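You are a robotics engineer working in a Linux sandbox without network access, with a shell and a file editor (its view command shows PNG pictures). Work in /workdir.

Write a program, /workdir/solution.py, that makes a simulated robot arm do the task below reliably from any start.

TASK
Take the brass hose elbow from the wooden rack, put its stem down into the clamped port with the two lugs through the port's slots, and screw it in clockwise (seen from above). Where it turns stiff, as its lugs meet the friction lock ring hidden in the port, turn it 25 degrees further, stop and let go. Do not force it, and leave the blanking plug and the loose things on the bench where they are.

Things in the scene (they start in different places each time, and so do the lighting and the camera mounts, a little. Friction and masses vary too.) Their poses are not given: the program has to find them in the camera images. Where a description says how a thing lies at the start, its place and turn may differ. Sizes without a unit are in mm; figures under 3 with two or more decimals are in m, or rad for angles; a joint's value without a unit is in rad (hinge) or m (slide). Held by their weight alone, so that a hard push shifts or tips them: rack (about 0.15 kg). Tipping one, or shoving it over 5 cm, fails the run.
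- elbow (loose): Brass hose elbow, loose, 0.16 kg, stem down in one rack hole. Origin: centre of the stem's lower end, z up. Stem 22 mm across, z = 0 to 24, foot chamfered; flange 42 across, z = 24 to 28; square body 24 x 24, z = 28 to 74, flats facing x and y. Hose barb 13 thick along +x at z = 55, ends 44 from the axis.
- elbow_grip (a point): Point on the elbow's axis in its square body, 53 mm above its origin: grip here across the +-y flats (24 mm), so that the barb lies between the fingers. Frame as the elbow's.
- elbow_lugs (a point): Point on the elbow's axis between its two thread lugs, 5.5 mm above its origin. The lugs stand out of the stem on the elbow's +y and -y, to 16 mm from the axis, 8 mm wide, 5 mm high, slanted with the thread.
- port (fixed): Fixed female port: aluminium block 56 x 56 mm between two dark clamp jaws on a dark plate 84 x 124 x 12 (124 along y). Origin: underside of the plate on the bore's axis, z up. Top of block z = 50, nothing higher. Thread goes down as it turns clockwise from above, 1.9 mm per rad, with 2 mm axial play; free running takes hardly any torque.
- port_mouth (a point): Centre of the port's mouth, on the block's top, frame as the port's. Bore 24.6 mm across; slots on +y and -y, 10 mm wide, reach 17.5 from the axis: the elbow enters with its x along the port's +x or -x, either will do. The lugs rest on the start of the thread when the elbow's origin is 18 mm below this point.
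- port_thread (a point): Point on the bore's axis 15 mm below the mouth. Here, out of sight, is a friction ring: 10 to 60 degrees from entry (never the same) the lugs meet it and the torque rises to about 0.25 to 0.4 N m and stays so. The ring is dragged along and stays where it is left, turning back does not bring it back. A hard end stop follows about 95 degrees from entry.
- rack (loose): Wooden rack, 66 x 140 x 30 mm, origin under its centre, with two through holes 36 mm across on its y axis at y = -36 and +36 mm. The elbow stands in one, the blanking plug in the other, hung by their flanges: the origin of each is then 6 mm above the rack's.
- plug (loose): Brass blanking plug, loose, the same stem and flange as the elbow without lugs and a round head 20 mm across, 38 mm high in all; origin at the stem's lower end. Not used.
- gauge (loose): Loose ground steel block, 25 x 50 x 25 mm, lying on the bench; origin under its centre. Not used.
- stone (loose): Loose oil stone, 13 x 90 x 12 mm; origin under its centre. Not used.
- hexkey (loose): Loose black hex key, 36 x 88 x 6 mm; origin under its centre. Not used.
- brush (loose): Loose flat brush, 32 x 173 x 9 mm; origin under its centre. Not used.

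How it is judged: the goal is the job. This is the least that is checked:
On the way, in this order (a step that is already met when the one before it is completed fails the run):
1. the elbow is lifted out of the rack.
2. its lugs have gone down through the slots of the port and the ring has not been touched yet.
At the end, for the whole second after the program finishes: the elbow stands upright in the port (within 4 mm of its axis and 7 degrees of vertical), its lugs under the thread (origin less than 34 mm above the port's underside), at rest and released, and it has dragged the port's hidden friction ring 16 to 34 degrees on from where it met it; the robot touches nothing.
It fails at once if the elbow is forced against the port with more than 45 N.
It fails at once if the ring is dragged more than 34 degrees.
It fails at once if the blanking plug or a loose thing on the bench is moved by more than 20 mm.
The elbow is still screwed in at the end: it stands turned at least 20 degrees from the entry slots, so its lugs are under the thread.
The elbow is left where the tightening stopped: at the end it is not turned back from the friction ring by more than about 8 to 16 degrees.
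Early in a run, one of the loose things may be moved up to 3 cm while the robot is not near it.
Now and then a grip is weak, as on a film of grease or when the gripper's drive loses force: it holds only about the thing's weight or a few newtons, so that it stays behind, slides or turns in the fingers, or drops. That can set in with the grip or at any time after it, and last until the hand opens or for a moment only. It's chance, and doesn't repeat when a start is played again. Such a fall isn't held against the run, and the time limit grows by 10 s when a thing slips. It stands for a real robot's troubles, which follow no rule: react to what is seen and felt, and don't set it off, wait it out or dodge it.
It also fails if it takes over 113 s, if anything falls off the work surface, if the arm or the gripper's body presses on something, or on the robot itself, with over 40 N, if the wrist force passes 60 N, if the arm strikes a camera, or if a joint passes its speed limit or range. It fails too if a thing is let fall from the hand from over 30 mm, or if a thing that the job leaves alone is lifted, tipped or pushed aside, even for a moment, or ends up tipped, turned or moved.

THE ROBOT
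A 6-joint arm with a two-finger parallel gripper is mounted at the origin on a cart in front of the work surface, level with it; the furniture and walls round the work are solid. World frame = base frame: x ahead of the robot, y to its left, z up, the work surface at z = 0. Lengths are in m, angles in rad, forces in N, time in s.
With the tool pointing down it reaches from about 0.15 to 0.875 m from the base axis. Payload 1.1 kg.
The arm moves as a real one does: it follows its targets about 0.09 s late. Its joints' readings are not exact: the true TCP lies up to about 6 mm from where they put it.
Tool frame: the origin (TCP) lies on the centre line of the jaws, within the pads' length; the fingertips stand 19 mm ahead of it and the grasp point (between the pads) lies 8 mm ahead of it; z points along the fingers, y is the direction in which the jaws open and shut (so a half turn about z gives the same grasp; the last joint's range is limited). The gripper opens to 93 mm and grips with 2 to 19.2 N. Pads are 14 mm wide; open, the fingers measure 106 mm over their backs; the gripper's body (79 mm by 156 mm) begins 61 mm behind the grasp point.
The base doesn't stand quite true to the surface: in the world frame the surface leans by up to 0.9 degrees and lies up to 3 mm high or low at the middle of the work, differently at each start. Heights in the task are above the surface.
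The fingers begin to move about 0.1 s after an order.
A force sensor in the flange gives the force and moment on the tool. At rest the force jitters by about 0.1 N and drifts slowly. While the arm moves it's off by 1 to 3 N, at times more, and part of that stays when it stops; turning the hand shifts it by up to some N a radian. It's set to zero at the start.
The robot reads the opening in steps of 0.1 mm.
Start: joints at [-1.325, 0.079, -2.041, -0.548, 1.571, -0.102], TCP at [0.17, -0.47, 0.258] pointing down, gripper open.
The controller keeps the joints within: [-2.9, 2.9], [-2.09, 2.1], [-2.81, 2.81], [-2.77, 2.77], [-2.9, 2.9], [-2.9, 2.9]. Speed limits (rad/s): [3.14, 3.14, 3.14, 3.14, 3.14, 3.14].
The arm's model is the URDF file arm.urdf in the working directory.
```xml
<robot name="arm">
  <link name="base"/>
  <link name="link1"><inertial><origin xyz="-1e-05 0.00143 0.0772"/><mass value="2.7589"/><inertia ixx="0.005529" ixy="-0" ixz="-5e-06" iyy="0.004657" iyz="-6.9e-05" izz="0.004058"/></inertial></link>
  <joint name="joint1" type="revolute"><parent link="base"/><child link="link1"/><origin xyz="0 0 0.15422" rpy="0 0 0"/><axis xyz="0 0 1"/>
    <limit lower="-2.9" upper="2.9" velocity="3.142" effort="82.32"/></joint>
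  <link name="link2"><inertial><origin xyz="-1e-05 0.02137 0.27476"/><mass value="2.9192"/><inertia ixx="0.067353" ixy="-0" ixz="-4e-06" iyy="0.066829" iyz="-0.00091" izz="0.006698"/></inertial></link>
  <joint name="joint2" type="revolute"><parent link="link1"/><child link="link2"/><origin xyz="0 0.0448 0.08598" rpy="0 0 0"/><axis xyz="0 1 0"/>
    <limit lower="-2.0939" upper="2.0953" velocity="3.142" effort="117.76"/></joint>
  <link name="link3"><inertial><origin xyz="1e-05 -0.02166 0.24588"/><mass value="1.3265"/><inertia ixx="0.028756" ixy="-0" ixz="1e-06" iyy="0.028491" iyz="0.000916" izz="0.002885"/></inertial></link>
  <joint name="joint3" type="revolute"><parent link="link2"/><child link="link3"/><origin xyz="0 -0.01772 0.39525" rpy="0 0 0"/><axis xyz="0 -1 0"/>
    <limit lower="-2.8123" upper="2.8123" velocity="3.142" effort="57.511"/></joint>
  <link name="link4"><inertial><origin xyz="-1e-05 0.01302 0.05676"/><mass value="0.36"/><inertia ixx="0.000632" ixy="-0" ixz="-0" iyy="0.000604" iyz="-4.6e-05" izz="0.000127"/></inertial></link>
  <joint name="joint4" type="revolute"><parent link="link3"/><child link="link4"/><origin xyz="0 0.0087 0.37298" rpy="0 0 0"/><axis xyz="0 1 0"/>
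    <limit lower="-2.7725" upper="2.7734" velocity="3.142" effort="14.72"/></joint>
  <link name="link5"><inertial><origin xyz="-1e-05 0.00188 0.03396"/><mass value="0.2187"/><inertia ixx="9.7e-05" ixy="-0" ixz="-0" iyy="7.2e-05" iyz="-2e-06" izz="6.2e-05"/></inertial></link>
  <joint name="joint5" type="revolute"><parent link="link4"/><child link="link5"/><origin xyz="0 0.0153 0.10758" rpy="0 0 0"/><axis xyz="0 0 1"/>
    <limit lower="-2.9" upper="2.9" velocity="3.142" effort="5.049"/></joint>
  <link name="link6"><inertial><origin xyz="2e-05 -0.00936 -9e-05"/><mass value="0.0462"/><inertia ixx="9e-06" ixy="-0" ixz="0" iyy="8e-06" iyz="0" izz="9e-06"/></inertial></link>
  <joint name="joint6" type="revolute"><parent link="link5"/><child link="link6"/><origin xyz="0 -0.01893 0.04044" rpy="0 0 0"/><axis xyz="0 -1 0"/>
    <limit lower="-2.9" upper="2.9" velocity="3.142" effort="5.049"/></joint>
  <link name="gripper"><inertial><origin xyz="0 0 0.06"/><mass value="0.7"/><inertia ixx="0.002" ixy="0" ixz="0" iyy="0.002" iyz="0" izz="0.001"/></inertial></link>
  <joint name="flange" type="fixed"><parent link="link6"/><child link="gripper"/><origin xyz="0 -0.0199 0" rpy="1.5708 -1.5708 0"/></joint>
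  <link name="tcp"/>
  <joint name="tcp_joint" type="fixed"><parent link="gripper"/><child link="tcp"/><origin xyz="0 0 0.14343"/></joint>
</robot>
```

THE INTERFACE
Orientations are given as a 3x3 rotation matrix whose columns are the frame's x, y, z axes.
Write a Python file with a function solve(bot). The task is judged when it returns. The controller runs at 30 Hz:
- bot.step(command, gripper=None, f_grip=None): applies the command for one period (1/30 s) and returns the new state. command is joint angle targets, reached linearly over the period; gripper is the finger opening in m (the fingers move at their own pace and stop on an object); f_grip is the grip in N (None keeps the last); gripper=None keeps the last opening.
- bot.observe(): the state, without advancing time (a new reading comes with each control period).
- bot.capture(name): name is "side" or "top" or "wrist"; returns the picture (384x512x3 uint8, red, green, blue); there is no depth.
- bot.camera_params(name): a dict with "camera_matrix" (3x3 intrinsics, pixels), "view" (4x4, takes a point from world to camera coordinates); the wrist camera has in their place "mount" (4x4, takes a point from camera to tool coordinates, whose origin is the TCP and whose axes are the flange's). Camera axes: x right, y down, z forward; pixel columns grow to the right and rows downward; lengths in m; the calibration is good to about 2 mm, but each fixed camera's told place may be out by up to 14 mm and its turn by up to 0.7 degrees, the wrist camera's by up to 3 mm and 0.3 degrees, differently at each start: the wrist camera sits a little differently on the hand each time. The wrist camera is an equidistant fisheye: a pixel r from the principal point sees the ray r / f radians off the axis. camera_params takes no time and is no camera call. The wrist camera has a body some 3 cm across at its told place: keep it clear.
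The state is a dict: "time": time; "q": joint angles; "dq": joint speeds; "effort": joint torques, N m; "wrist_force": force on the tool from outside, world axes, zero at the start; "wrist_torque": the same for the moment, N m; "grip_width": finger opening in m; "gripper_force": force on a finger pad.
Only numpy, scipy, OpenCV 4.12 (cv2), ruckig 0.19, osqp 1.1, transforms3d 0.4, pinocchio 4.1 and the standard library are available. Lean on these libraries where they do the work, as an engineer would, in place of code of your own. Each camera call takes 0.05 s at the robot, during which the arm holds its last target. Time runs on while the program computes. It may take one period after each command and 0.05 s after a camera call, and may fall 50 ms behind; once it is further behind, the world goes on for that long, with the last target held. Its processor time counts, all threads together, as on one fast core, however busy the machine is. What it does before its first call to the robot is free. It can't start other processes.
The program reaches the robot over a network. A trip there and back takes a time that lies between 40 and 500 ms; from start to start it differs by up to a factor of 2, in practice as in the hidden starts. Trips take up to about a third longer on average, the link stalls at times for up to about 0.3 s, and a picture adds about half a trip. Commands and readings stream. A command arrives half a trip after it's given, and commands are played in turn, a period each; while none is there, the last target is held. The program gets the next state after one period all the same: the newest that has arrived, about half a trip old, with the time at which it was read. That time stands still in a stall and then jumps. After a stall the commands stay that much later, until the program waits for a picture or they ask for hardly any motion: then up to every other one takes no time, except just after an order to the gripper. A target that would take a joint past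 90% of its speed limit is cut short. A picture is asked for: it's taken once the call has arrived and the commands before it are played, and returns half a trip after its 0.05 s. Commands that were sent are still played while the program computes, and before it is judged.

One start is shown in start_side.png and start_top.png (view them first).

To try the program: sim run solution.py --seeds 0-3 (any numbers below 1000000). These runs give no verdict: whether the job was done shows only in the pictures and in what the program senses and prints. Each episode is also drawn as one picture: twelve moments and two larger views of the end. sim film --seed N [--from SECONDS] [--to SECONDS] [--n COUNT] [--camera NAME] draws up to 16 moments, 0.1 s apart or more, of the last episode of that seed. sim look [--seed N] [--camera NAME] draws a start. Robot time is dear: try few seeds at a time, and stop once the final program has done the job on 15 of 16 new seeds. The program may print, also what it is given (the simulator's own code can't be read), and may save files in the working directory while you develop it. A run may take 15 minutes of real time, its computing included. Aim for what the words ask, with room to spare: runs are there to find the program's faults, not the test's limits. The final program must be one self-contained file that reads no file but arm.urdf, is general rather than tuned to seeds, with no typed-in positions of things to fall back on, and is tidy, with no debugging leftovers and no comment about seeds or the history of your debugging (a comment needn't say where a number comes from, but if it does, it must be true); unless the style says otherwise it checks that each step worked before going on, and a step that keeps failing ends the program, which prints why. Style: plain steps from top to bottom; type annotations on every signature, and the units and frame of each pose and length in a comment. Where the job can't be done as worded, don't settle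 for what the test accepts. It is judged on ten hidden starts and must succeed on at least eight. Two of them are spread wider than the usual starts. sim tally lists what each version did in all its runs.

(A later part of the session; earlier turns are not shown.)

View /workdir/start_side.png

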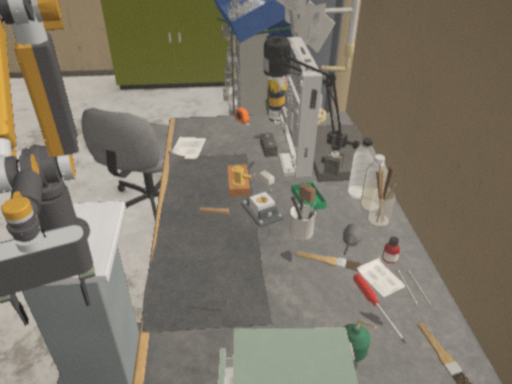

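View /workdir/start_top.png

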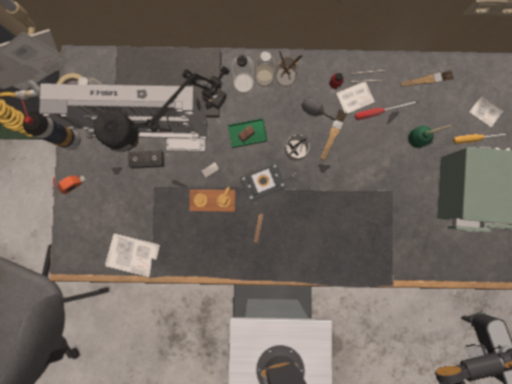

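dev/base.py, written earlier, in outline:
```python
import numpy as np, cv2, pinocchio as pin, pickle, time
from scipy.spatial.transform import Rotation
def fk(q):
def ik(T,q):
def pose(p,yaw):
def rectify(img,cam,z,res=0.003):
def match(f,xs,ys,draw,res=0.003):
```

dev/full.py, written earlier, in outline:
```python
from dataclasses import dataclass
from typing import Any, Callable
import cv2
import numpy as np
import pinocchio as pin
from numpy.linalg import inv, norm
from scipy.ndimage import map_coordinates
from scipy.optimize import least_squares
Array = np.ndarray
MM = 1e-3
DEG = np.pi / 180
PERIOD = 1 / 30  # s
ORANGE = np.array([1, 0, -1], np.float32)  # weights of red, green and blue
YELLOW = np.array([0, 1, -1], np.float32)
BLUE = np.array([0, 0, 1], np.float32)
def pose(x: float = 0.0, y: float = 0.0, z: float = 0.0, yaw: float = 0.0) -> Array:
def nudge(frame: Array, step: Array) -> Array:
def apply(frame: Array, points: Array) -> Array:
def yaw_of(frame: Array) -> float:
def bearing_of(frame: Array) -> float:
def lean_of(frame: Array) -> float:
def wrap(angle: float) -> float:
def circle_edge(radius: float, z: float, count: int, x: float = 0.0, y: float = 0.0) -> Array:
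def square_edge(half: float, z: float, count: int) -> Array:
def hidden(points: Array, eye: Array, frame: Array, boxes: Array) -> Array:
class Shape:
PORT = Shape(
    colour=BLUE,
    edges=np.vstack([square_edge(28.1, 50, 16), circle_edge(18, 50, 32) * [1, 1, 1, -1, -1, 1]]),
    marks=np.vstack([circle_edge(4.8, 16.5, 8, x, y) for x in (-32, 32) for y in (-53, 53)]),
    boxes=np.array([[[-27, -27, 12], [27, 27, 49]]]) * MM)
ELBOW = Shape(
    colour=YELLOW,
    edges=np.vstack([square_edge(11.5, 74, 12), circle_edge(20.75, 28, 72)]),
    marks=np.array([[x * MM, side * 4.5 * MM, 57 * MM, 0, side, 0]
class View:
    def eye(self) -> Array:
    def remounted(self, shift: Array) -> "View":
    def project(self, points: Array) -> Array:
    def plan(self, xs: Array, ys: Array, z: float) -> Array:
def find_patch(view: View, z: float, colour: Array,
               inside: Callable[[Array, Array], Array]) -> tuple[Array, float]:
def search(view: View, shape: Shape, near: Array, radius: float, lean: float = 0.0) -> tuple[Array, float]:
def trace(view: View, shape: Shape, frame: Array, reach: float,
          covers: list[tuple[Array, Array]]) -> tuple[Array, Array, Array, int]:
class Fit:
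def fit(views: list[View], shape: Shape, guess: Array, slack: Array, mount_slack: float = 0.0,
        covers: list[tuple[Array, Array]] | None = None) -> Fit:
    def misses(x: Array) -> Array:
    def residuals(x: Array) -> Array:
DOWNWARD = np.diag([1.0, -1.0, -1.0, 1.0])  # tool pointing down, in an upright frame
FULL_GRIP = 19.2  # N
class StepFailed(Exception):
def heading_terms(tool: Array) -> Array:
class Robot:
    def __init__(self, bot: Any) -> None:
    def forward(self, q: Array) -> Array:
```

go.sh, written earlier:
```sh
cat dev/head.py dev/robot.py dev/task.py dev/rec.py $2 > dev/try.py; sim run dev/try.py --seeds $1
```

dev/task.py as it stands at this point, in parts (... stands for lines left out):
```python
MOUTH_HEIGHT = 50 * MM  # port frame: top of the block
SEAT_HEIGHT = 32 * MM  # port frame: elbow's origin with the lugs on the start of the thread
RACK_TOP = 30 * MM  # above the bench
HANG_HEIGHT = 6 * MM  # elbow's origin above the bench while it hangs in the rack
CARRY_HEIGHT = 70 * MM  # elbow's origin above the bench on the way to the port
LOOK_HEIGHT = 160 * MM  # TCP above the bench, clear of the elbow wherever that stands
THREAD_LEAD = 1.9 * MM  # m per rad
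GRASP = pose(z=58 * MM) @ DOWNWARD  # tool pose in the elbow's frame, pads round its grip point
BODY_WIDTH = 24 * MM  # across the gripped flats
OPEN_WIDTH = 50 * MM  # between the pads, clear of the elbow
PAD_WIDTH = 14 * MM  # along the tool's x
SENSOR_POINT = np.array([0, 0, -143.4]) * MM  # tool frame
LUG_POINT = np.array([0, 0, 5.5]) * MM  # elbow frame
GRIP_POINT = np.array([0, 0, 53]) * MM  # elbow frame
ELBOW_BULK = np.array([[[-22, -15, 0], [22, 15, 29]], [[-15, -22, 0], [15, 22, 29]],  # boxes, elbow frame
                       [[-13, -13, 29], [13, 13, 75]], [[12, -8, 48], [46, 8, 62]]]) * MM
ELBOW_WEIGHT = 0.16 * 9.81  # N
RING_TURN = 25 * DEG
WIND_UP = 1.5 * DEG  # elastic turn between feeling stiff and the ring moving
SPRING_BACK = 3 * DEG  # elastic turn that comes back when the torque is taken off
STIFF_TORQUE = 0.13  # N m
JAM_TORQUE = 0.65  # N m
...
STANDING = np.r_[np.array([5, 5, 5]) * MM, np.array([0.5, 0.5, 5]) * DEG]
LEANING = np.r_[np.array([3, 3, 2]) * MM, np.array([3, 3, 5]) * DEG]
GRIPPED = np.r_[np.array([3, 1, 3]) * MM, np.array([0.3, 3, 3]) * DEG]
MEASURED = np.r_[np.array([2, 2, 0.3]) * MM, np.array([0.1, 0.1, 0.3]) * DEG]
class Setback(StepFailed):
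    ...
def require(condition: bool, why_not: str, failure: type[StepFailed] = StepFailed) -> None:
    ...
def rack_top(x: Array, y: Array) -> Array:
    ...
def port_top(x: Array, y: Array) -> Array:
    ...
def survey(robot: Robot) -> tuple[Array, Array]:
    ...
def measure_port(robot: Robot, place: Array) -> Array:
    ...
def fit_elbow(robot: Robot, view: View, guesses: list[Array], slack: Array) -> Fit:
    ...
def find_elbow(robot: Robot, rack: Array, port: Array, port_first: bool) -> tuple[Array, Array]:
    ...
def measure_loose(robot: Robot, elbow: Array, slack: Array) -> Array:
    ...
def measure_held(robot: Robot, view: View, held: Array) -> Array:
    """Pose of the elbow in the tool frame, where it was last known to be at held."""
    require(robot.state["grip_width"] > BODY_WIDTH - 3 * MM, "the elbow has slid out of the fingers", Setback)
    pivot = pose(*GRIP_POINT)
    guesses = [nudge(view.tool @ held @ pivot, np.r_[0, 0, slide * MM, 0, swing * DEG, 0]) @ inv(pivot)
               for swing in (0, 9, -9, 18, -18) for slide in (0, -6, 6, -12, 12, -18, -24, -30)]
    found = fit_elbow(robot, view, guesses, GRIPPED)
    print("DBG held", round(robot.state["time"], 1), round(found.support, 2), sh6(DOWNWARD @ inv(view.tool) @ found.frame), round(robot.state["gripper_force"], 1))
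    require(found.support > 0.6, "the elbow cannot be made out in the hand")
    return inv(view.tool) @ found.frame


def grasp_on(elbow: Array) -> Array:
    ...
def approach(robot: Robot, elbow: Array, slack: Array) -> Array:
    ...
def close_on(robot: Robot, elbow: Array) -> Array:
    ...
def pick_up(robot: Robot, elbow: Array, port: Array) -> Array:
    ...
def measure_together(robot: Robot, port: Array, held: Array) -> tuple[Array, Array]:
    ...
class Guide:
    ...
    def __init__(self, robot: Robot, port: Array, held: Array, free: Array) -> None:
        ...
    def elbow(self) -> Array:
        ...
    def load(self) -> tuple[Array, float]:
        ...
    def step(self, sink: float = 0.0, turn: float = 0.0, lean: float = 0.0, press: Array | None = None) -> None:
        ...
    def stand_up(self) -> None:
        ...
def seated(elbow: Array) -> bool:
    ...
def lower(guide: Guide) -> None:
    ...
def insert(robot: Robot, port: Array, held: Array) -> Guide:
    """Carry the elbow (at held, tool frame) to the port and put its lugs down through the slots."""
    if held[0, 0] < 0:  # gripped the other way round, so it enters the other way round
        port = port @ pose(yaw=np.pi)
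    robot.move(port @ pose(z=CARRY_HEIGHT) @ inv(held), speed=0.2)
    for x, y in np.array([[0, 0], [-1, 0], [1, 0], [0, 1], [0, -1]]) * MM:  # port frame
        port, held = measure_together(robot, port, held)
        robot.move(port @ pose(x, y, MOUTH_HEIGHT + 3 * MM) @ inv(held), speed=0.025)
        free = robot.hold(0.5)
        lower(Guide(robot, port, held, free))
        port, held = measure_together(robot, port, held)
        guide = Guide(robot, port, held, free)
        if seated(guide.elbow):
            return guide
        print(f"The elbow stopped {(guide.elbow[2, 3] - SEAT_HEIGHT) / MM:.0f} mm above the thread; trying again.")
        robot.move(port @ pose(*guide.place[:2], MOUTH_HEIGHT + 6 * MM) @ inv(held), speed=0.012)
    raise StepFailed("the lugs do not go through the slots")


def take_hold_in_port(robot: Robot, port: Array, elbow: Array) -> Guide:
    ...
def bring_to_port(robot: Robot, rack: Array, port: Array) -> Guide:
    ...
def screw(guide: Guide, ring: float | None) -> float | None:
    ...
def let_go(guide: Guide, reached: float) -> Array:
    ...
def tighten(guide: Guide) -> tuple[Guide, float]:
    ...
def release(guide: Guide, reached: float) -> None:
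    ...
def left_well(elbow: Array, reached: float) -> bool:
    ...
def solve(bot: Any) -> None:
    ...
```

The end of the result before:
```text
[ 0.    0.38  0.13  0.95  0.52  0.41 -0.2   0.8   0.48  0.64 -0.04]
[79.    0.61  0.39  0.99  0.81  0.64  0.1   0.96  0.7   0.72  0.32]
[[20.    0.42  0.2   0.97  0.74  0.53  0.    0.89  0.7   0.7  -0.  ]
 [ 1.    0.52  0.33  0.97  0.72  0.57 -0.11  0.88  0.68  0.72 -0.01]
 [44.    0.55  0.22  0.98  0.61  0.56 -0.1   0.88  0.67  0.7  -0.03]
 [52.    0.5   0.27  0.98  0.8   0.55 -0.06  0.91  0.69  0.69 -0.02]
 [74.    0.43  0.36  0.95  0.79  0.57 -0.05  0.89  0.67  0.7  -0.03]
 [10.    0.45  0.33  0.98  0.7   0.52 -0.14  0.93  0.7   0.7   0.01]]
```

```bash
cd /workdir; sh dev/go.sh 10-17 > dev/log1.txt; grep -v -e drawn -e peaks_ dev/log1.txt | sed 's/(forces smoothed.*limit)//; s/^ *DBG//'
```

```text
seed 10: ran (47.0 s, 0.44 s of it while the program computed)
  peaks : {'wrist_N': 9.04, 'joint_speed': 0.5}
  printed:
 port 0.93 0.99 [ 489.8 -179.7   -0.7    0.1    0.4  -15.3] [1.72 1.87]
 spot 0.8 0.99 [415.7 334.4   7.8   0.9   0.9  17.3]
 loose 15.2 1.0 [415.6 333.7   8.1   0.4   1.1  17.9]
 held 19.6 1.0 [ -0.2  -0.2 -57.9  -0.1   0.1  -0.2] 19.2
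 held 23.0 1.0 [  0.   -0.2 -57.3  -0.1   0.2  -0.3] 19.2
   inport 1.0 [ 0.2  0.4 70.7 -0.1  0.1 -0.2]
 held 31.1 0.98 [ -0.1   0.  -57.3   0.    0.2  -0.3] 19.2
   inport 1.0 [-1.1  0.2 31.9  0.2 -0.   0.2]
 screw 38.3 (array([ 4.21,  0.54, -2.81]), 0.35008527204716017)
 held 39.2 1.0 [  0.1   0.1 -57.7   0.1   0.    0.3] 19.2
   inport 1.0 [ -0.7   0.3  30.9   0.1  -0.2 -62.6]
    Stiff at 36.6 degrees from the slots, turned on to 62.6.
 loose 43.8 0.94 [ 489.  -179.1   29.3   -0.8    5.6  -74.4]
    Left at 59.0 degrees, leaning 5.2, 1.1 mm off the axis and 29.9 mm high.
    Done.
    REC f00d3
seed 11: ran (48.11 s, 1.67 s of it while the program computed)
  peaks : {'wrist_N': 9.49, 'joint_speed': 0.5}
  printed:
 port 0.91 0.96 [ 428.5 -165.6   -2.5   -0.6   -0.7  -20.9] [ 2.29 -1.16]
 spot 0.69 0.88 [564.2 332.   -0.6  -1.2  -0.  -22.1]
 loose 15.4 1.0 [563.9 332.4  -1.2  -0.8   0.2 -22.3]
 held 20.1 0.95 [  0.7   0.3 -56.5  -0.1  -0.1  -0.1] 19.1
 held 23.6 0.9 [  0.9   0.4 -55.8  -0.2   0.2   0. ] 19.1
   inport 1.0 [ 0.1  0.7 70.7 -0.1  0.3  0.2]
 held 31.7 0.81 [ -1.1   0.  -56.6  -0.2   1.3  -0.4] 19.2
   inport 1.0 [-2.  -0.5 31.9 -0.1  1.1 -0.5]
 screw 39.1 (array([ 4.93,  0.98, -1.78]), 0.362712031700855)
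 held 40.0 0.95 [ -0.1   0.3 -56.6  -0.    0.4   0.3] 19.3
   inport 1.0 [ -1.3   0.1  30.7   0.2  -0.9 -54.8]
    Stiff at 28.6 degrees from the slots, turned on to 54.8.
 loose 44.9 0.91 [ 427.  -164.6   26.9   -0.5    4.5  -71.5]
    Left at 50.5 degrees, leaning 5.4, 1.1 mm off the axis and 30.0 mm high.
    Done.
    REC 7f31f
seed 12: ran (42.73 s, 0.46 s of it while the program computed)
  peaks : {'wrist_N': 7.66, 'joint_speed': 0.49}
  printed:
 port 0.88 0.99 [553.8  37.    3.3  -0.1  -0.7 -14.1] [-0.93  0.31]
 spot 0.74 0.91 [539.9 266.2   8.9  -0.2   0.   -8. ]
 loose 14.9 1.0 [539.5 265.7   7.6  -0.6   0.3  -8.4]
 held 19.3 1.0 [ -0.1  -0.1 -58.3  -0.    0.1   0.1] 19.2
 held 21.3 1.0 [ -0.2  -0.2 -58.3  -0.1   0.1   0.1] 19.2
   inport 1.0 [-0.1  0.2 70.1 -0.   0.   0.2]
 held 29.3 0.97 [ -0.4   0.  -58.6   0.2   0.1   0. ] 19.2
   inport 1.0 [-1.3  0.1 31.5  0.2  0.  -0.1]
 screw 34.2 (array([3.58, 4.28, 0.69]), 0.3394146513657797)
 held 35.0 0.95 [ -0.2   0.2 -58.5   0.3   0.1   0.3] 19.3
   inport 1.0 [ -0.5   0.4  31.6   0.   -0.1 -40.2]
    Stiff at 13.9 degrees from the slots, turned on to 40.2.
 loose 39.5 0.9 [553.1  37.5  34.2  -0.4   4.  -50.8]
    Left at 36.6 degrees, leaning 4.7, 0.5 mm off the axis and 30.8 mm high.
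    Done.
    REC 64702
seed 13: ran (49.75 s, 0.43 s of it while the program computed)
  peaks : {'wrist_N': 8.18, 'joint_speed': 0.49}
  printed:
 port 0.89 0.99 [ 549.4 -138.1    0.6    0.1    0.5  -10.4] [-0.18 -1.7 ]
 spot 0.78 1.0 [468.6 296.5   9.8  -0.4   1.   11.5]
 loose 16.2 1.0 [467.6 296.1   8.9  -0.2   1.2  11.6]
 held 20.9 1.0 [ -0.5   0.  -58.4  -0.1   0.1  -0.2] 19.1
 held 24.1 0.97 [ -0.1   0.1 -57.9  -0.1   0.   -0.1] 19.1
   inport 1.0 [ 0.1  0.6 70.5 -0.  -0.1  0.1]
 held 32.3 0.97 [ -0.4   0.2 -58.   -0.1   0.2  -0.3] 19.2
   inport 1.0 [-1.2 -0.1 32.   0.1  0.2 -0.2]
 screw 40.7 (array([ 4.74,  0.44, -0.97]), 0.3341190372279679)
 held 41.7 0.98 [ -0.3   0.3 -58.1   0.1   0.1   0.3] 19.3
   inport 1.0 [ -1.2   0.3  30.1   0.1  -0.1 -73.6]
    Stiff at 47.5 degrees from the slots, turned on to 73.6.
 loose 46.4 0.9 [ 549.4 -137.5   30.5   -1.2    5.6  -79.9]
    Left at 69.5 degrees, leaning 5.4, 0.6 mm off the axis and 29.9 mm high.
    Done.
    REC 6d95b
seed 14: ran (50.7 s, 0.47 s of it while the program computed)
  peaks : {'wrist_N': 7.93, 'joint_speed': 0.52}
  printed:
 port 0.92 1.0 [ 590.8 -153.9    1.2   -0.5   -0.1   17.2] [ 1.28 -0.8 ]
 spot 0.78 0.95 [556.2 202.8   5.4   0.3  -0.2 -17.5]
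 loose 16.4 1.0 [555.5 202.4   4.7  -0.2   0.1 -16.5]
 held 21.5 1.0 [ -0.   -0.2 -58.   -0.1  -0.   -0.1] 19.2
 held 24.4 1.0 [ -0.1  -0.2 -58.1  -0.1  -0.    0.1] 19.2
   inport 1.0 [ 0.1  0.4 70.1 -0.  -0.   0.2]
 held 33.0 1.0 [ -0.   -0.1 -58.2   0.   -0.2  -0. ] 19.2
   inport 1.0 [-0.7  0.2 31.4  0.2 -0.1 -0.2]
 screw 41.0 (array([ 4.65, -2.03, -1.27]), 0.35235356424168013)
 held 42.1 1.0 [  0.2   0.1 -58.1   0.1  -0.3   0.5] 19.3
   inport 1.0 [ -0.9   0.4  30.7   0.1  -0.1 -69.6]
    Stiff at 43.6 degrees from the slots, turned on to 69.6.
 loose 47.1 1.0 [ 589.4 -153.    30.8    0.     5.1  -48.2]
    Left at 65.4 degrees, leaning 5.6, 1.0 mm off the axis and 29.8 mm high.
    Done.
    REC 3e633
seed 15: ran (52.93 s, 0.45 s of it while the program computed)
  peaks : {'wrist_N': 14.77, 'joint_speed': 0.49}
  printed:
 port 0.92 0.99 [461.3 -68.8  -2.7   0.9   0.2 -20.2] [-0.07  2.7 ]
 spot 0.78 1.0 [428.7 221.6   7.9  -0.1   0.8   6.3]
 loose 15.4 1.0 [428.1 221.4   7.5   0.3   1.2   6.3]
 held 19.9 1.0 [ -0.   -0.  -58.6   0.    0.1   0.3] 19.2
 held 22.2 1.0 [ -0.1  -0.  -58.5  -0.    0.3   0.2] 19.2
   inport 1.0 [-0.2  0.1 70.2 -0.   0.2 -0. ]
 held 26.6 0.98 [ -1.5  -0.  -58.6  -0.    1.3   0. ] 19.2
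   inport 1.0 [-2.   0.1 47.  -0.   1.1 -0.2]
    The elbow stopped 15 mm above the thread; trying again.
 held 28.3 0.98 [ -1.5  -0.1 -58.7  -0.    1.3   0.2] 19.2
   inport 1.0 [-1.8 -0.2 55.9 -0.  -0.   0.2]
 held 35.9 0.98 [ -1.2   0.  -58.4  -0.    1.1  -0.1] 19.2
   inport 1.0 [-1.1  0.2 32.7  0.  -0.2 -0.3]
 screw 44.2 (array([ 2.06,  0.31, -1.93]), 0.36467541141725174)
 held 45.0 0.98 [ -1.    0.1 -58.5   0.1   1.    0.3] 19.2
   inport 1.0 [ -0.7   0.3  31.3   0.   -0.1 -74.6]
    Stiff at 48.4 degrees from the slots, turned on to 74.6.
 loose 49.7 0.9 [460.3 -68.7  27.5  -0.5   5.7 -91.4]
    Left at 71.1 degrees, leaning 4.8, 1.0 mm off the axis and 30.1 mm high.
    Done.
    REC a5c4f
seed 16: ran (48.93 s, 0.45 s of it while the program computed)
  peaks : {'wrist_N': 12.18, 'joint_speed': 0.49}
  printed:
 port 0.84 1.0 [ 584.  -156.9    5.1   -0.3    0.2   -6.4] [1.94 0.26]
 spot 0.82 0.99 [418.1 228.3   9.2  -0.1   0.8  44.9]
 loose 15.0 1.0 [418.2 227.9  10.2  -0.6   1.4  44.9]
 held 19.3 1.0 [ -0.5   0.1 -58.7  -0.1   0.2   0.1] 19.2
 held 22.2 1.0 [ -0.4   0.1 -58.4  -0.2   0.4   0. ] 19.2
   inport 1.0 [-0.   0.4 70.4 -0.   0.2  0. ]
 held 26.6 1.0 [ -1.3   0.1 -58.4  -0.2   1.1  -0. ] 19.2
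   inport 1.0 [-1.5  0.1 46.9 -0.   0.7 -0. ]
    The elbow stopped 15 mm above the thread; trying again.
 held 28.1 1.0 [ -1.1   0.1 -58.3  -0.2   1.1  -0. ] 19.2
   inport 1.0 [-1.   0.  56.2 -0.1 -0.1 -0.1]
 held 35.4 0.98 [ -1.    0.1 -58.3  -0.2   0.9  -0.1] 19.2
   inport 1.0 [-1.  -0.1 32.5  0.1 -0.1 -0. ]
 screw 40.7 (array([ 5.82,  0.75, -0.02]), 0.3575779142355703)
 held 41.4 1.0 [ -0.3   0.3 -58.5  -0.    0.3   0.7] 19.3
   inport 1.0 [ -0.6   0.4  32.1   0.1  -0.6 -43.3]
    Stiff at 17.4 degrees from the slots, turned on to 43.3.
 loose 45.8 0.93 [ 583.6 -156.4   36.3   -0.9    5.3  -45.7]
    Left at 39.3 degrees, leaning 5.3, 0.3 mm off the axis and 31.4 mm high.
    Done.
    REC b9365
seed 17: ran (49.0 s, 0.43 s of it while the program computed)
  peaks : {'wrist_N': 8.87, 'joint_speed': 0.49}
  printed:
 port 0.9 0.99 [472.6 -62.4   1.4   0.7  -0.1  -5.6] [-1.68  0.34]
 spot 0.83 0.97 [423.4 384.5  12.5   0.8   0.   26.9]
 loose 15.5 1.0 [423.3 383.9  11.7   0.1   0.3  27.1]
 held 19.9 1.0 [ -0.4  -0.1 -58.1  -0.1   0.2  -0.1] 19.2
 held 23.1 0.95 [  0.1   0.  -57.2  -0.2   0.3  -0. ] 19.2
   inport 1.0 [ 0.4  0.6 70.8 -0.1  0.1  0.2]
 held 31.0 0.89 [  0.5   0.1 -57.2  -0.1  -0.   -0.1] 19.2
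   inport 1.0 [-0.4  0.1 32.5  0.  -0.3 -0.1]
 screw 40.2 (array([ 4.44, -0.08, -1.98]), 0.3360159007099378)
 held 41.0 0.95 [  0.4   0.2 -57.4  -0.1  -0.1   0.1] 19.3
   inport 1.0 [ -0.3   0.   30.9   0.1  -0.  -83.3]
    Stiff at 57.0 degrees from the slots, turned on to 83.3.
 loose 45.6 0.9 [472.1 -62.2  31.1  -0.4   5.8 -85.1]
    Left at 79.5 degrees, leaning 5.2, 0.7 mm off the axis and 29.7 mm high.
    Done.
    REC 07a15
8 run
```

```bash
cd /workdir; cat > dev/t10.py <<'E'
import sys;sys.path.insert(0,'dev')
from base import fk,pickle
from full import *
np.set_printoptions(precision=2,suppress=True,linewidth=220,floatmode='fixed',sign=' ')
out=[]
for f in sys.argv[1:]:
    log,views=pickle.load(open(f'dev/r_{f}.pkl','rb'));V=[View(**v) for t,w,v in views]
    g,_=search(V[3],PORT,np.r_[V[3].tool[:2,3],0],.01)
    if abs(yaw_of(g))>1.6:g=g@pose(yaw=np.pi)
    port=fit(V[2:5],PORT,g,STANDING,3*MM).frame
    v=V[8];b=np.array([[[-8, 0, -45], [8, 8, 20]], [[-9, 0, -45], [9, 13, -5]]]) * MM + [0, .012, 0];fing=(v.tool,np.vstack([b,b*[1,-1,1]]))
    E=fit([v],ELBOW,v.tool@inv(GRASP),GRIPPED,covers=[fing]).frame;H=inv(v.tool)@E
    p2=fit([v],PORT,port,MEASURED,covers=[fing,(E,ELBOW_BULK)]).frame
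    S=[s for _,_,s in log if views[8][0]<s['time']<views[9][0]]
    P=np.array([(inv(p2)@fk(s['q'])@H)[:3,3] for s in S])/MM;W=np.array([np.r_[s['wrist_force']@port[:3,:3],s['wrist_torque']@port[:3,:3]] for s in S])
    W-=W[(P[:,2]<53.5)&(P[:,2]>50)].mean(0);print(f,(inv(port)@p2)[:3,3]/MM)
    k=P[:,2].argmin();rows=[]
    for z in np.arange(49,32,-1.):
        m=(abs(P[:k,2]-z)<.5)
        if m.any():w=W[:k][m].mean(0);rows.append([z,P[:k][m,0].mean(),-w[4]/.195,w[3]/.195,w[2],w[5]*100])
    for n,r in zip('z x Fx Fy Fz Mz'.split(),np.array(rows).T):print(f'{n:3}',' '.join(f'{a:5.1f}' for a in r))
    ax=np.arange(-22,22,.1)*MM;v=V[4];v=View(v.image,v.matrix,inv(port)@v.tool,V[8].mount,True);im=v.plan(ax,ax,.05).astype(np.uint8)
    cv2.circle(im,(220,220),123,(255,0,0));cv2.rectangle(im,(45,170),(395,270),(0,0,255));out.append(im)
cv2.imwrite('dev/m.png',np.hstack(out[:4])[...,::-1])
E
python dev/t10.py a5c4f b9365 f00d3 7f31f 64702 6d95b 3e633 07a15
```

View /workdir/dev/m.png

```text
a5c4f [ 0.10 -0.06 -0.00]
z    49.0  48.0  47.0  46.0
x     0.0   0.0   0.6   1.6
Fx   -0.1  -0.0  -1.8  -4.9
Fy   -0.0  -0.0  -0.1  -0.6
Fz   -0.2  -0.1   5.0  12.6
Mz   -0.2  -0.5  -0.2  -0.7
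b9365 [ 0.10 -0.12 -0.03]
z    49.0  48.0  47.0  46.0
x     0.0   0.0   0.6   0.9
Fx   -0.1  -0.1  -1.3  -3.1
Fy    0.0   0.0   0.4   1.1
Fz   -0.1   0.0   3.7   7.5
Mz   -0.9  -0.8  -0.3  -0.8
f00d3 [ 0.03 -0.11 -0.01]
z    49.0  48.0  47.0  46.0  45.0  44.0  43.0  42.0  41.0  40.0  39.0  38.0  37.0  36.0  35.0  34.0  33.0
x    -0.0  -0.0  -0.0  -0.0   0.1  -0.4  -0.4  -0.3  -0.3  -0.3  -0.2  -0.3  -0.3  -0.3  -0.5  -0.6  -0.7
Fx    0.0   0.0   0.0  -0.6  -1.4  -0.8  -1.3  -1.8  -1.9  -1.9  -1.8  -1.5  -1.4  -1.7  -0.9  -0.4  -0.0
Fy    0.0   0.0  -0.0   0.0   0.0  -0.0   0.0   0.0   0.0   0.0   0.0  -0.0  -0.0  -0.1  -0.0  -0.0   0.0
Fz   -0.0  -0.1   0.2   0.9   2.0   0.1   0.4   0.3   0.4   0.3   0.5   0.3   0.5   1.5   0.4  -0.0  -0.1
Mz   -0.3   0.0  -1.0  -0.4   0.8  -1.6  -1.0  -0.7  -0.4   0.3   0.7   1.6   1.2   0.8  -1.3  -1.4  -0.8
7f31f [ 0.02 -0.44  0.00]
z    49.0  48.0  47.0  46.0  45.0  44.0  43.0  42.0  41.0  40.0  39.0  38.0  37.0  36.0  35.0  34.0  33.0
x    -0.0  -0.0  -0.0  -0.0  -0.0  -0.1  -0.0  -0.0  -0.1  -0.0  -0.0  -0.0  -0.0  -0.0  -0.1  -0.1  -0.0
Fx    0.0   0.0  -0.0  -0.0  -0.1  -0.2  -0.3  -0.3  -0.3  -0.3  -0.3  -0.2  -0.4  -0.7  -0.6  -0.5  -0.4
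Fy    0.0  -0.0   0.0   0.0  -0.0   0.0   0.0  -0.0   0.0   0.0   0.0   0.0  -0.0  -0.0  -0.0   0.0   0.0
Fz    0.2   0.2   0.1   0.0   0.0   0.1   0.3   0.1  -0.0   0.1   0.5   0.4   0.4   0.9   0.7   0.2   0.3
Mz   -0.1   0.4  -0.0   0.3  -0.5  -0.2   0.0   0.8   0.8   1.0   0.9   0.6   0.8   1.0   0.4  -0.1  -0.6
64702 [-0.04 -0.05  0.04]
z    49.0  48.0  47.0  46.0  45.0  44.0  43.0  42.0  41.0  40.0  39.0  38.0  37.0  36.0  35.0  34.0  33.0
x    -0.0  -0.0  -0.0  -0.0   0.0  -0.4  -0.4  -0.3  -0.3  -0.3  -0.3  -0.3  -0.4  -0.4  -0.5  -0.6  -0.6
Fx   -0.1  -0.1  -0.1  -0.5  -1.4  -1.0  -1.5  -1.9  -1.9  -1.9  -1.7  -1.4  -1.4  -1.6  -1.2  -0.6  -0.1
Fy   -0.1  -0.1  -0.1  -0.0  -0.0   0.1   0.1   0.0   0.1   0.0   0.0   0.0   0.1   0.1   0.1   0.1  -0.0
Fz   -0.2  -0.1  -0.1   0.7   1.9   0.8   0.7   0.4   0.2   0.5   0.6   0.5   0.8   1.1   0.9   0.5   0.1
Mz   -0.5  -0.8  -0.4  -0.0  -1.3  -1.0  -0.7   0.3   1.1   1.6   2.7   2.1   1.1  -0.0   0.8   0.5   0.5
6d95b [ 0.30 -0.13  0.02]
z    49.0  48.0  47.0  46.0  45.0  44.0  43.0  42.0  41.0  40.0  39.0  38.0  37.0  36.0  35.0  34.0  33.0
x    -0.0  -0.0   0.0   0.1   0.0  -0.5  -0.4  -0.4  -0.3  -0.3  -0.3  -0.3  -0.3  -0.5  -0.5  -0.6  -0.7
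Fx   -0.0  -0.0  -0.1  -1.1  -1.7  -0.7  -1.3  -1.8  -1.9  -1.9  -1.8  -1.5  -1.7  -1.4  -1.0  -0.5  -0.1
Fy   -0.0   0.0   0.0   0.0   0.1   0.0   0.0   0.0   0.0   0.0   0.0   0.0   0.0   0.0   0.0   0.0  -0.0
Fz    0.1   0.0   0.6   1.7   1.9   0.1   0.3   0.5   0.3   0.3   0.3   0.2   0.7  -0.1  -0.0  -0.2  -0.2
Mz   -0.3  -0.1  -0.3   0.5   0.4  -0.5  -0.8   0.5   2.0   2.2   2.3   2.5   2.9   0.9   0.7  -0.2   0.1
3e633 [-0.03 -0.12 -0.06]
z    49.0  48.0  47.0  46.0  45.0  44.0  43.0  42.0  41.0  40.0  39.0  38.0  37.0  36.0  35.0  34.0  33.0
x    -0.0  -0.0  -0.0  -0.0  -0.0  -0.3  -0.3  -0.3  -0.2  -0.2  -0.1  -0.1  -0.2  -0.3  -0.4  -0.4  -0.6
Fx   -0.0  -0.0  -0.0  -0.2  -1.0  -0.8  -1.2  -1.8  -2.1  -2.3  -2.2  -2.0  -1.8  -1.7  -1.2  -0.8   0.2
Fy    0.0  -0.0   0.0  -0.0   0.2   0.0   0.1   0.1   0.0   0.0   0.0   0.1   0.1   0.1   0.0  -0.0   0.0
Fz    0.2   0.1   0.1   0.3   1.4   0.3   0.3   0.8   0.4   0.3   0.6   0.6   0.5   1.3   0.8   0.6   0.1
Mz    0.2  -0.1  -1.1  -1.0   0.6  -0.7   0.1   0.5   0.9   1.7   1.7   1.8   1.7   1.3   0.9   1.0  -0.4
07a15 [ 0.05 -0.19  0.02]
z    49.0  48.0  47.0  46.0  45.0  44.0  43.0  42.0  41.0  40.0  39.0  38.0  37.0  36.0  35.0  34.0  33.0
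x     0.0   0.0   0.0   0.1  -0.2  -0.3  -0.2  -0.2  -0.2  -0.2  -0.2  -0.2  -0.2  -0.3  -0.4  -0.4  -0.5
Fx    0.0   0.0   0.0  -0.6  -0.8  -1.0  -1.4  -1.6  -1.6  -1.5  -1.4  -1.2  -1.3  -1.1  -0.9  -0.3  -0.1
Fy    0.0   0.1   0.1   0.1   0.1   0.1   0.0   0.1   0.1   0.0   0.0  -0.0   0.1   0.1   0.1   0.0   0.0
Fz   -0.2  -0.4  -0.3   0.7  -0.4   0.0   0.3   0.3  -0.1  -0.0   0.1   0.3   0.4   0.1   0.2  -0.5  -0.2
Mz    0.3  -1.1  -0.3   0.6   0.9  -0.3   0.5   1.4   1.4   1.2   1.5   1.3   2.4   0.5   0.4  -1.2  -0.0
```

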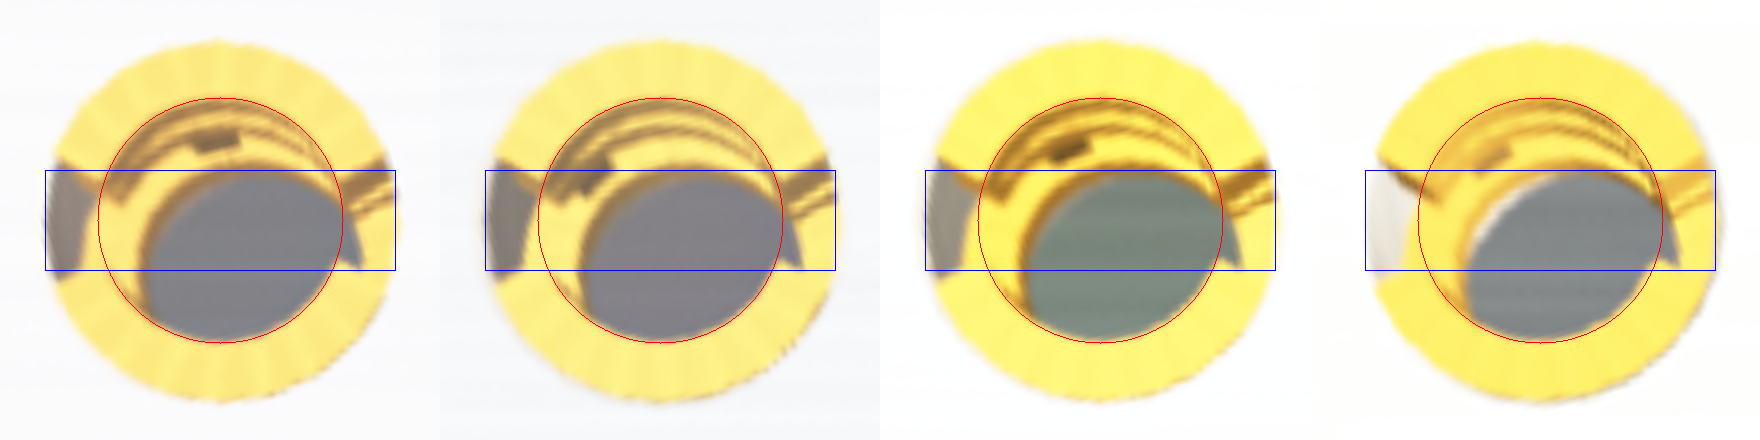

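```bash
cd /workdir; python - <<'E'
s=open('dev/task.py').read()
s=s.replace('''    return inv(view.tool) @ found.frame''','''    return pose(x=HELD_BIAS) @ inv(view.tool) @ found.frame''')
s=s.replace('''SENSOR_POINT =''','''HELD_BIAS = 0.65 * MM  # along the tool's x: the gripped, half hidden elbow lies this far beyond its fit
SENSOR_POINT =''')
s=s.replace("[[0, 0], [-1, 0], [1, 0], [0, 1], [0, -1]]","[[0, 0], [-0.5, 0], [0.5, 0], [-1, 0.5], [1, -0.5]]")
open('dev/task.py','w').write(s)
E
cat > dev/exp2.py <<'E'
_release=release
def release(guide,reached):
    while guide.angle>reached-12*DEG: guide.step(turn=-10*DEG,press=np.zeros(3))
    guide.robot.settle()
    while guide.load()[1]<STIFF_TORQUE: guide.step(turn=4*DEG,press=np.zeros(3))
    print('EXP second onset',-yaw_of(guide.elbow)/DEG)
    _release(guide,reached)
E
cat > dev/inj.py <<'E'
class Faulty:
    """plan: (step function name, ticks after entry, force, width, duration)"""
    def __init__(s,bot):s.bot=bot;s.w=.093;s.f=19.2;s.n=0;s.act=None
    def __getattr__(s,n):return getattr(s.bot,n)
    def step(s,q,gripper=None,f_grip=None):
        s.n+=1
        if gripper is not None:s.w=gripper
        if f_grip is not None:s.f=f_grip
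        if s.act:
            t0,f,w,d=s.act
            if s.n==t0:print('INJECT',s.act,s.bot.observe()['time']);return s.bot.step(q,gripper=w,f_grip=f)
            if s.n>t0:
                if s.n>=t0+d or s.w>.024:s.act=None;return s.bot.step(q,gripper=s.w,f_grip=s.f)
                return s.bot.step(q)
        return s.bot.step(q,gripper=gripper,f_grip=f_grip)
_s2=solve
def solve(bot):
    F=Faulty(bot)
    def hook(name,f):
        def g(*a):
            if PLAN and PLAN[0][0]==name and not F.act:p=PLAN.pop(0);F.act=(F.n+p[1],*p[2:])
            return f(*a)
        return g
    for name in {p[0] for p in PLAN}:globals()[name]=hook(name,globals()[name])
    _s2(F)
E
f(){ grep -v -e drawn | sed 's/(forces smoothed.*limit)//; s/^ *DBG//'; }
(cat dev/exp2.py dev/inj.py; echo "PLAN=[('pick_up',95,2,.026,12),('screw',10,2,0,999),('screw',45,3,0,999)]") > dev/x.py; sh dev/go.sh 16 dev/x.py | f
(cat dev/exp2.py dev/inj.py; echo "PLAN=[('measure_together',12,2,.026,12)]") > dev/x.py; sh dev/go.sh 15 dev/x.py | f
(cat dev/exp2.py dev/inj.py; echo "PLAN=[('insert',25,2,.0245,2)]") > dev/x.py; sh dev/go.sh 11 dev/x.py | f
```

```text
seed 16: ran (80.65 s, 0.68 s of it while the program computed)
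  peaks : {'wrist_N': 7.3, 'joint_speed': 0.49}
  printed:
 port 0.84 1.0 [ 584.  -156.9    5.1   -0.3    0.2   -6.4] [1.93 0.28]
 spot 0.82 0.99 [418.2 228.3   9.2  -0.1   0.8  44.7]
 loose 14.9 1.0 [418.2 227.9  10.2  -0.6   1.4  45. ]
    INJECT (431, 2, 0.026, 12) 18.0667
    Starting again: the elbow has slid out of the fingers.
 spot 0.84 0.95 [420.6 230.5   9.9  -0.4   0.8  38.5]
 loose 24.3 1.0 [420.8 230.   10.1  -0.6   1.4  38.6]
 held 28.6 1.0 [ -0.2   0.  -58.5  -0.1   0.1  -0.1] 19.2
 held 31.5 1.0 [ -0.2   0.1 -58.2  -0.1   0.2  -0.1] 19.2
   inport 1.0 [ 0.   0.5 70.5 -0.   0.2  0.2]
 held 39.2 1.0 [ -0.5   0.2 -58.3  -0.    0.4  -0.1] 19.2
   inport 1.0 [ 0.3 -0.2 32.2  0.1  0.1 -0.1]
    INJECT (973, 2, 0, 999) 39.4667
 screw 42.5 (array([0.26, 0.08, 1.58]), 0.10144870454318074)
 held 43.3 1.0 [ -0.3   0.2 -58.5   0.1   0.    8.3] 2.4
   inport 1.0 [  0.1  -0.3  32.7   0.   -0.5 -17.4]
 loose 48.0 0.95 [ 582.6 -156.9   37.1   -0.7    7.9  -19.6]
    The elbow slipped or caught at 17.4 degrees; gripping afresh.
 held 51.9 0.98 [ -0.3   0.3 -57.8  -0.    0.7  -0.1] 19.2
   inport 1.0 [ -0.9  -0.2  32.6  -0.    0.7 -13.2]
    INJECT (1346, 3, 0, 999) 53.4
 screw 54.7 (array([ 0.24, -0.69,  1.52]), 0.17374219158479315)
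 held 55.5 1.0 [ -0.1  -0.  -57.9  -0.2  -0.4   7.7] 3.6
   inport 1.0 [ -0.1  -0.8  31.7  -0.2  -1.  -24.8]
 loose 60.1 0.95 [ 582.7 -157.    36.9   -0.8    6.7  -26.9]
    The elbow slipped or caught at 24.8 degrees; gripping afresh.
 held 63.9 1.0 [ -0.4   0.2 -58.   -0.    0.5   0.1] 19.2
   inport 1.0 [ -0.8  -0.5  32.1  -0.    0.6 -20.3]
 screw 67.3 (array([1.3 , 0.81, 1.46]), 0.32522562572894775)
 held 68.1 1.0 [ -0.1   0.3 -58.    0.    0.2   0.4] 19.3
   inport 1.0 [ -0.6  -0.5  31.8   0.   -0.3 -43.7]
    Stiff at 17.4 degrees from the slots, turned on to 43.7.
    EXP second onset 42.5104236939696
 loose 77.5 0.95 [ 583.2 -156.9   36.1   -1.     4.8  -46.3]
    Left at 39.9 degrees, leaning 4.8, 0.8 mm off the axis and 31.2 mm high.
    Done.
    REC b9365
1 run
seed 15: ran (65.23 s, 1.54 s of it while the program computed)
  peaks : {'wrist_N': 42.25, 'joint_speed': 0.49}
  printed:
 port 0.92 0.99 [461.3 -68.8  -2.7   0.9   0.2 -20.3] [-0.1   2.71]
 spot 0.78 1.0 [428.7 221.6   7.9  -0.1   0.8   6.3]
 loose 15.4 1.0 [428.2 221.4   7.7   0.3   1.1   6.4]
 held 19.9 1.0 [ -0.1  -0.1 -58.9  -0.    0.1  -0.1] 19.2
 held 22.3 1.0 [ -0.1  -0.1 -58.7  -0.1   0.2  -0. ] 19.2
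   inport 1.0 [-0.1  0.1 70.2 -0.   0.1  0. ]
    INJECT (495, 2, 0.026, 12) 22.3583
 held 25.6 0.98 [ -2.9   1.9 -85.8   0.3   9.6 -15.8] 20.7
   inport 1.0 [ -0.9   0.6  33.5   0.3   9.1 -15.8]
 screw 35.8 (array([-1.57,  2.31, -1.65]), 0.23791188690967274)
 held 36.7 0.98 [ -4.1   1.4 -86.1   1.4   8.5   4.1] 19.7
   inport 1.0 [  0.5   0.   30.2  -1.6  -0.7 -62.2]
 loose 42.0 0.92 [459.4 -67.4  28.4   0.1   9.7 -69.2]
    The elbow slipped or caught at 62.2 degrees; gripping afresh.
 held 46.7 1.0 [  0.1   0.5 -57.9   0.5   1.2  -0.3] 19.1
   inport 1.0 [ -0.9   0.9  31.2   0.6   1.2 -49.3]
 screw 50.9 (array([0.18, 4.07, 1.43]), 0.327318992961776)
 held 51.8 0.95 [  0.5   0.5 -57.6   0.5   1.    0.7] 19.3
   inport 1.0 [ -0.5  -0.4  30.6  -0.1  -0.2 -81. ]
    Stiff at 55.3 degrees from the slots, turned on to 81.0.
    EXP second onset 80.646334794932
 loose 62.0 0.9 [460.2 -68.9  27.2  -0.6   4.2 -97.9]
    Left at 77.6 degrees, leaning 3.3, 1.0 mm off the axis and 29.7 mm high.
    Done.
    REC a5c4f
1 run
seed 11: ran (52.23 s, 0.48 s of it while the program computed)
  peaks : {'wrist_N': 7.86, 'joint_speed': 0.5}
  printed:
 port 0.91 0.96 [ 428.5 -165.6   -2.5   -0.6   -0.7  -20.9] [ 2.27 -1.16]
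 spot 0.69 0.88 [564.2 332.   -0.6  -1.2  -0.  -22.1]
 loose 15.4 1.0 [563.8 332.3  -1.3  -0.8   0.2 -22.4]
 held 20.0 0.95 [  0.9   0.3 -56.4  -0.1  -0.1   0.2] 19.1
    INJECT (471, 2, 0.0245, 2) 20.8417
 held 23.5 0.91 [ -1.2   0.2 -77.9  -0.1   1.5  -0.2] 19.2
   inport 1.0 [-2.2  0.5 48.6 -0.   1.6 -0.3]
 held 31.5 0.91 [ -0.1   0.6 -77.5   0.1   0.8  -0.3] 19.2
   inport 1.0 [ 0.2  0.2 32.   0.2 -0.7 -0.2]
 screw 37.9 (array([ 2.87,  0.75, -2.85]), 0.3323624695594536)
 held 38.8 0.95 [ -0.1   0.6 -78.3   0.3   0.3   0.4] 19.3
   inport 1.0 [  0.2  -0.   30.7   0.2  -0.4 -54.5]
    Stiff at 28.6 degrees from the slots, turned on to 54.5.
    EXP second onset 53.51583860483241
 loose 49.0 0.91 [ 427.7 -164.4   27.1   -0.5    4.4  -71.3]
    Left at 50.5 degrees, leaning 5.3, 0.9 mm off the axis and 29.8 mm high.
    Done.
    REC 7f31f
1 run
```

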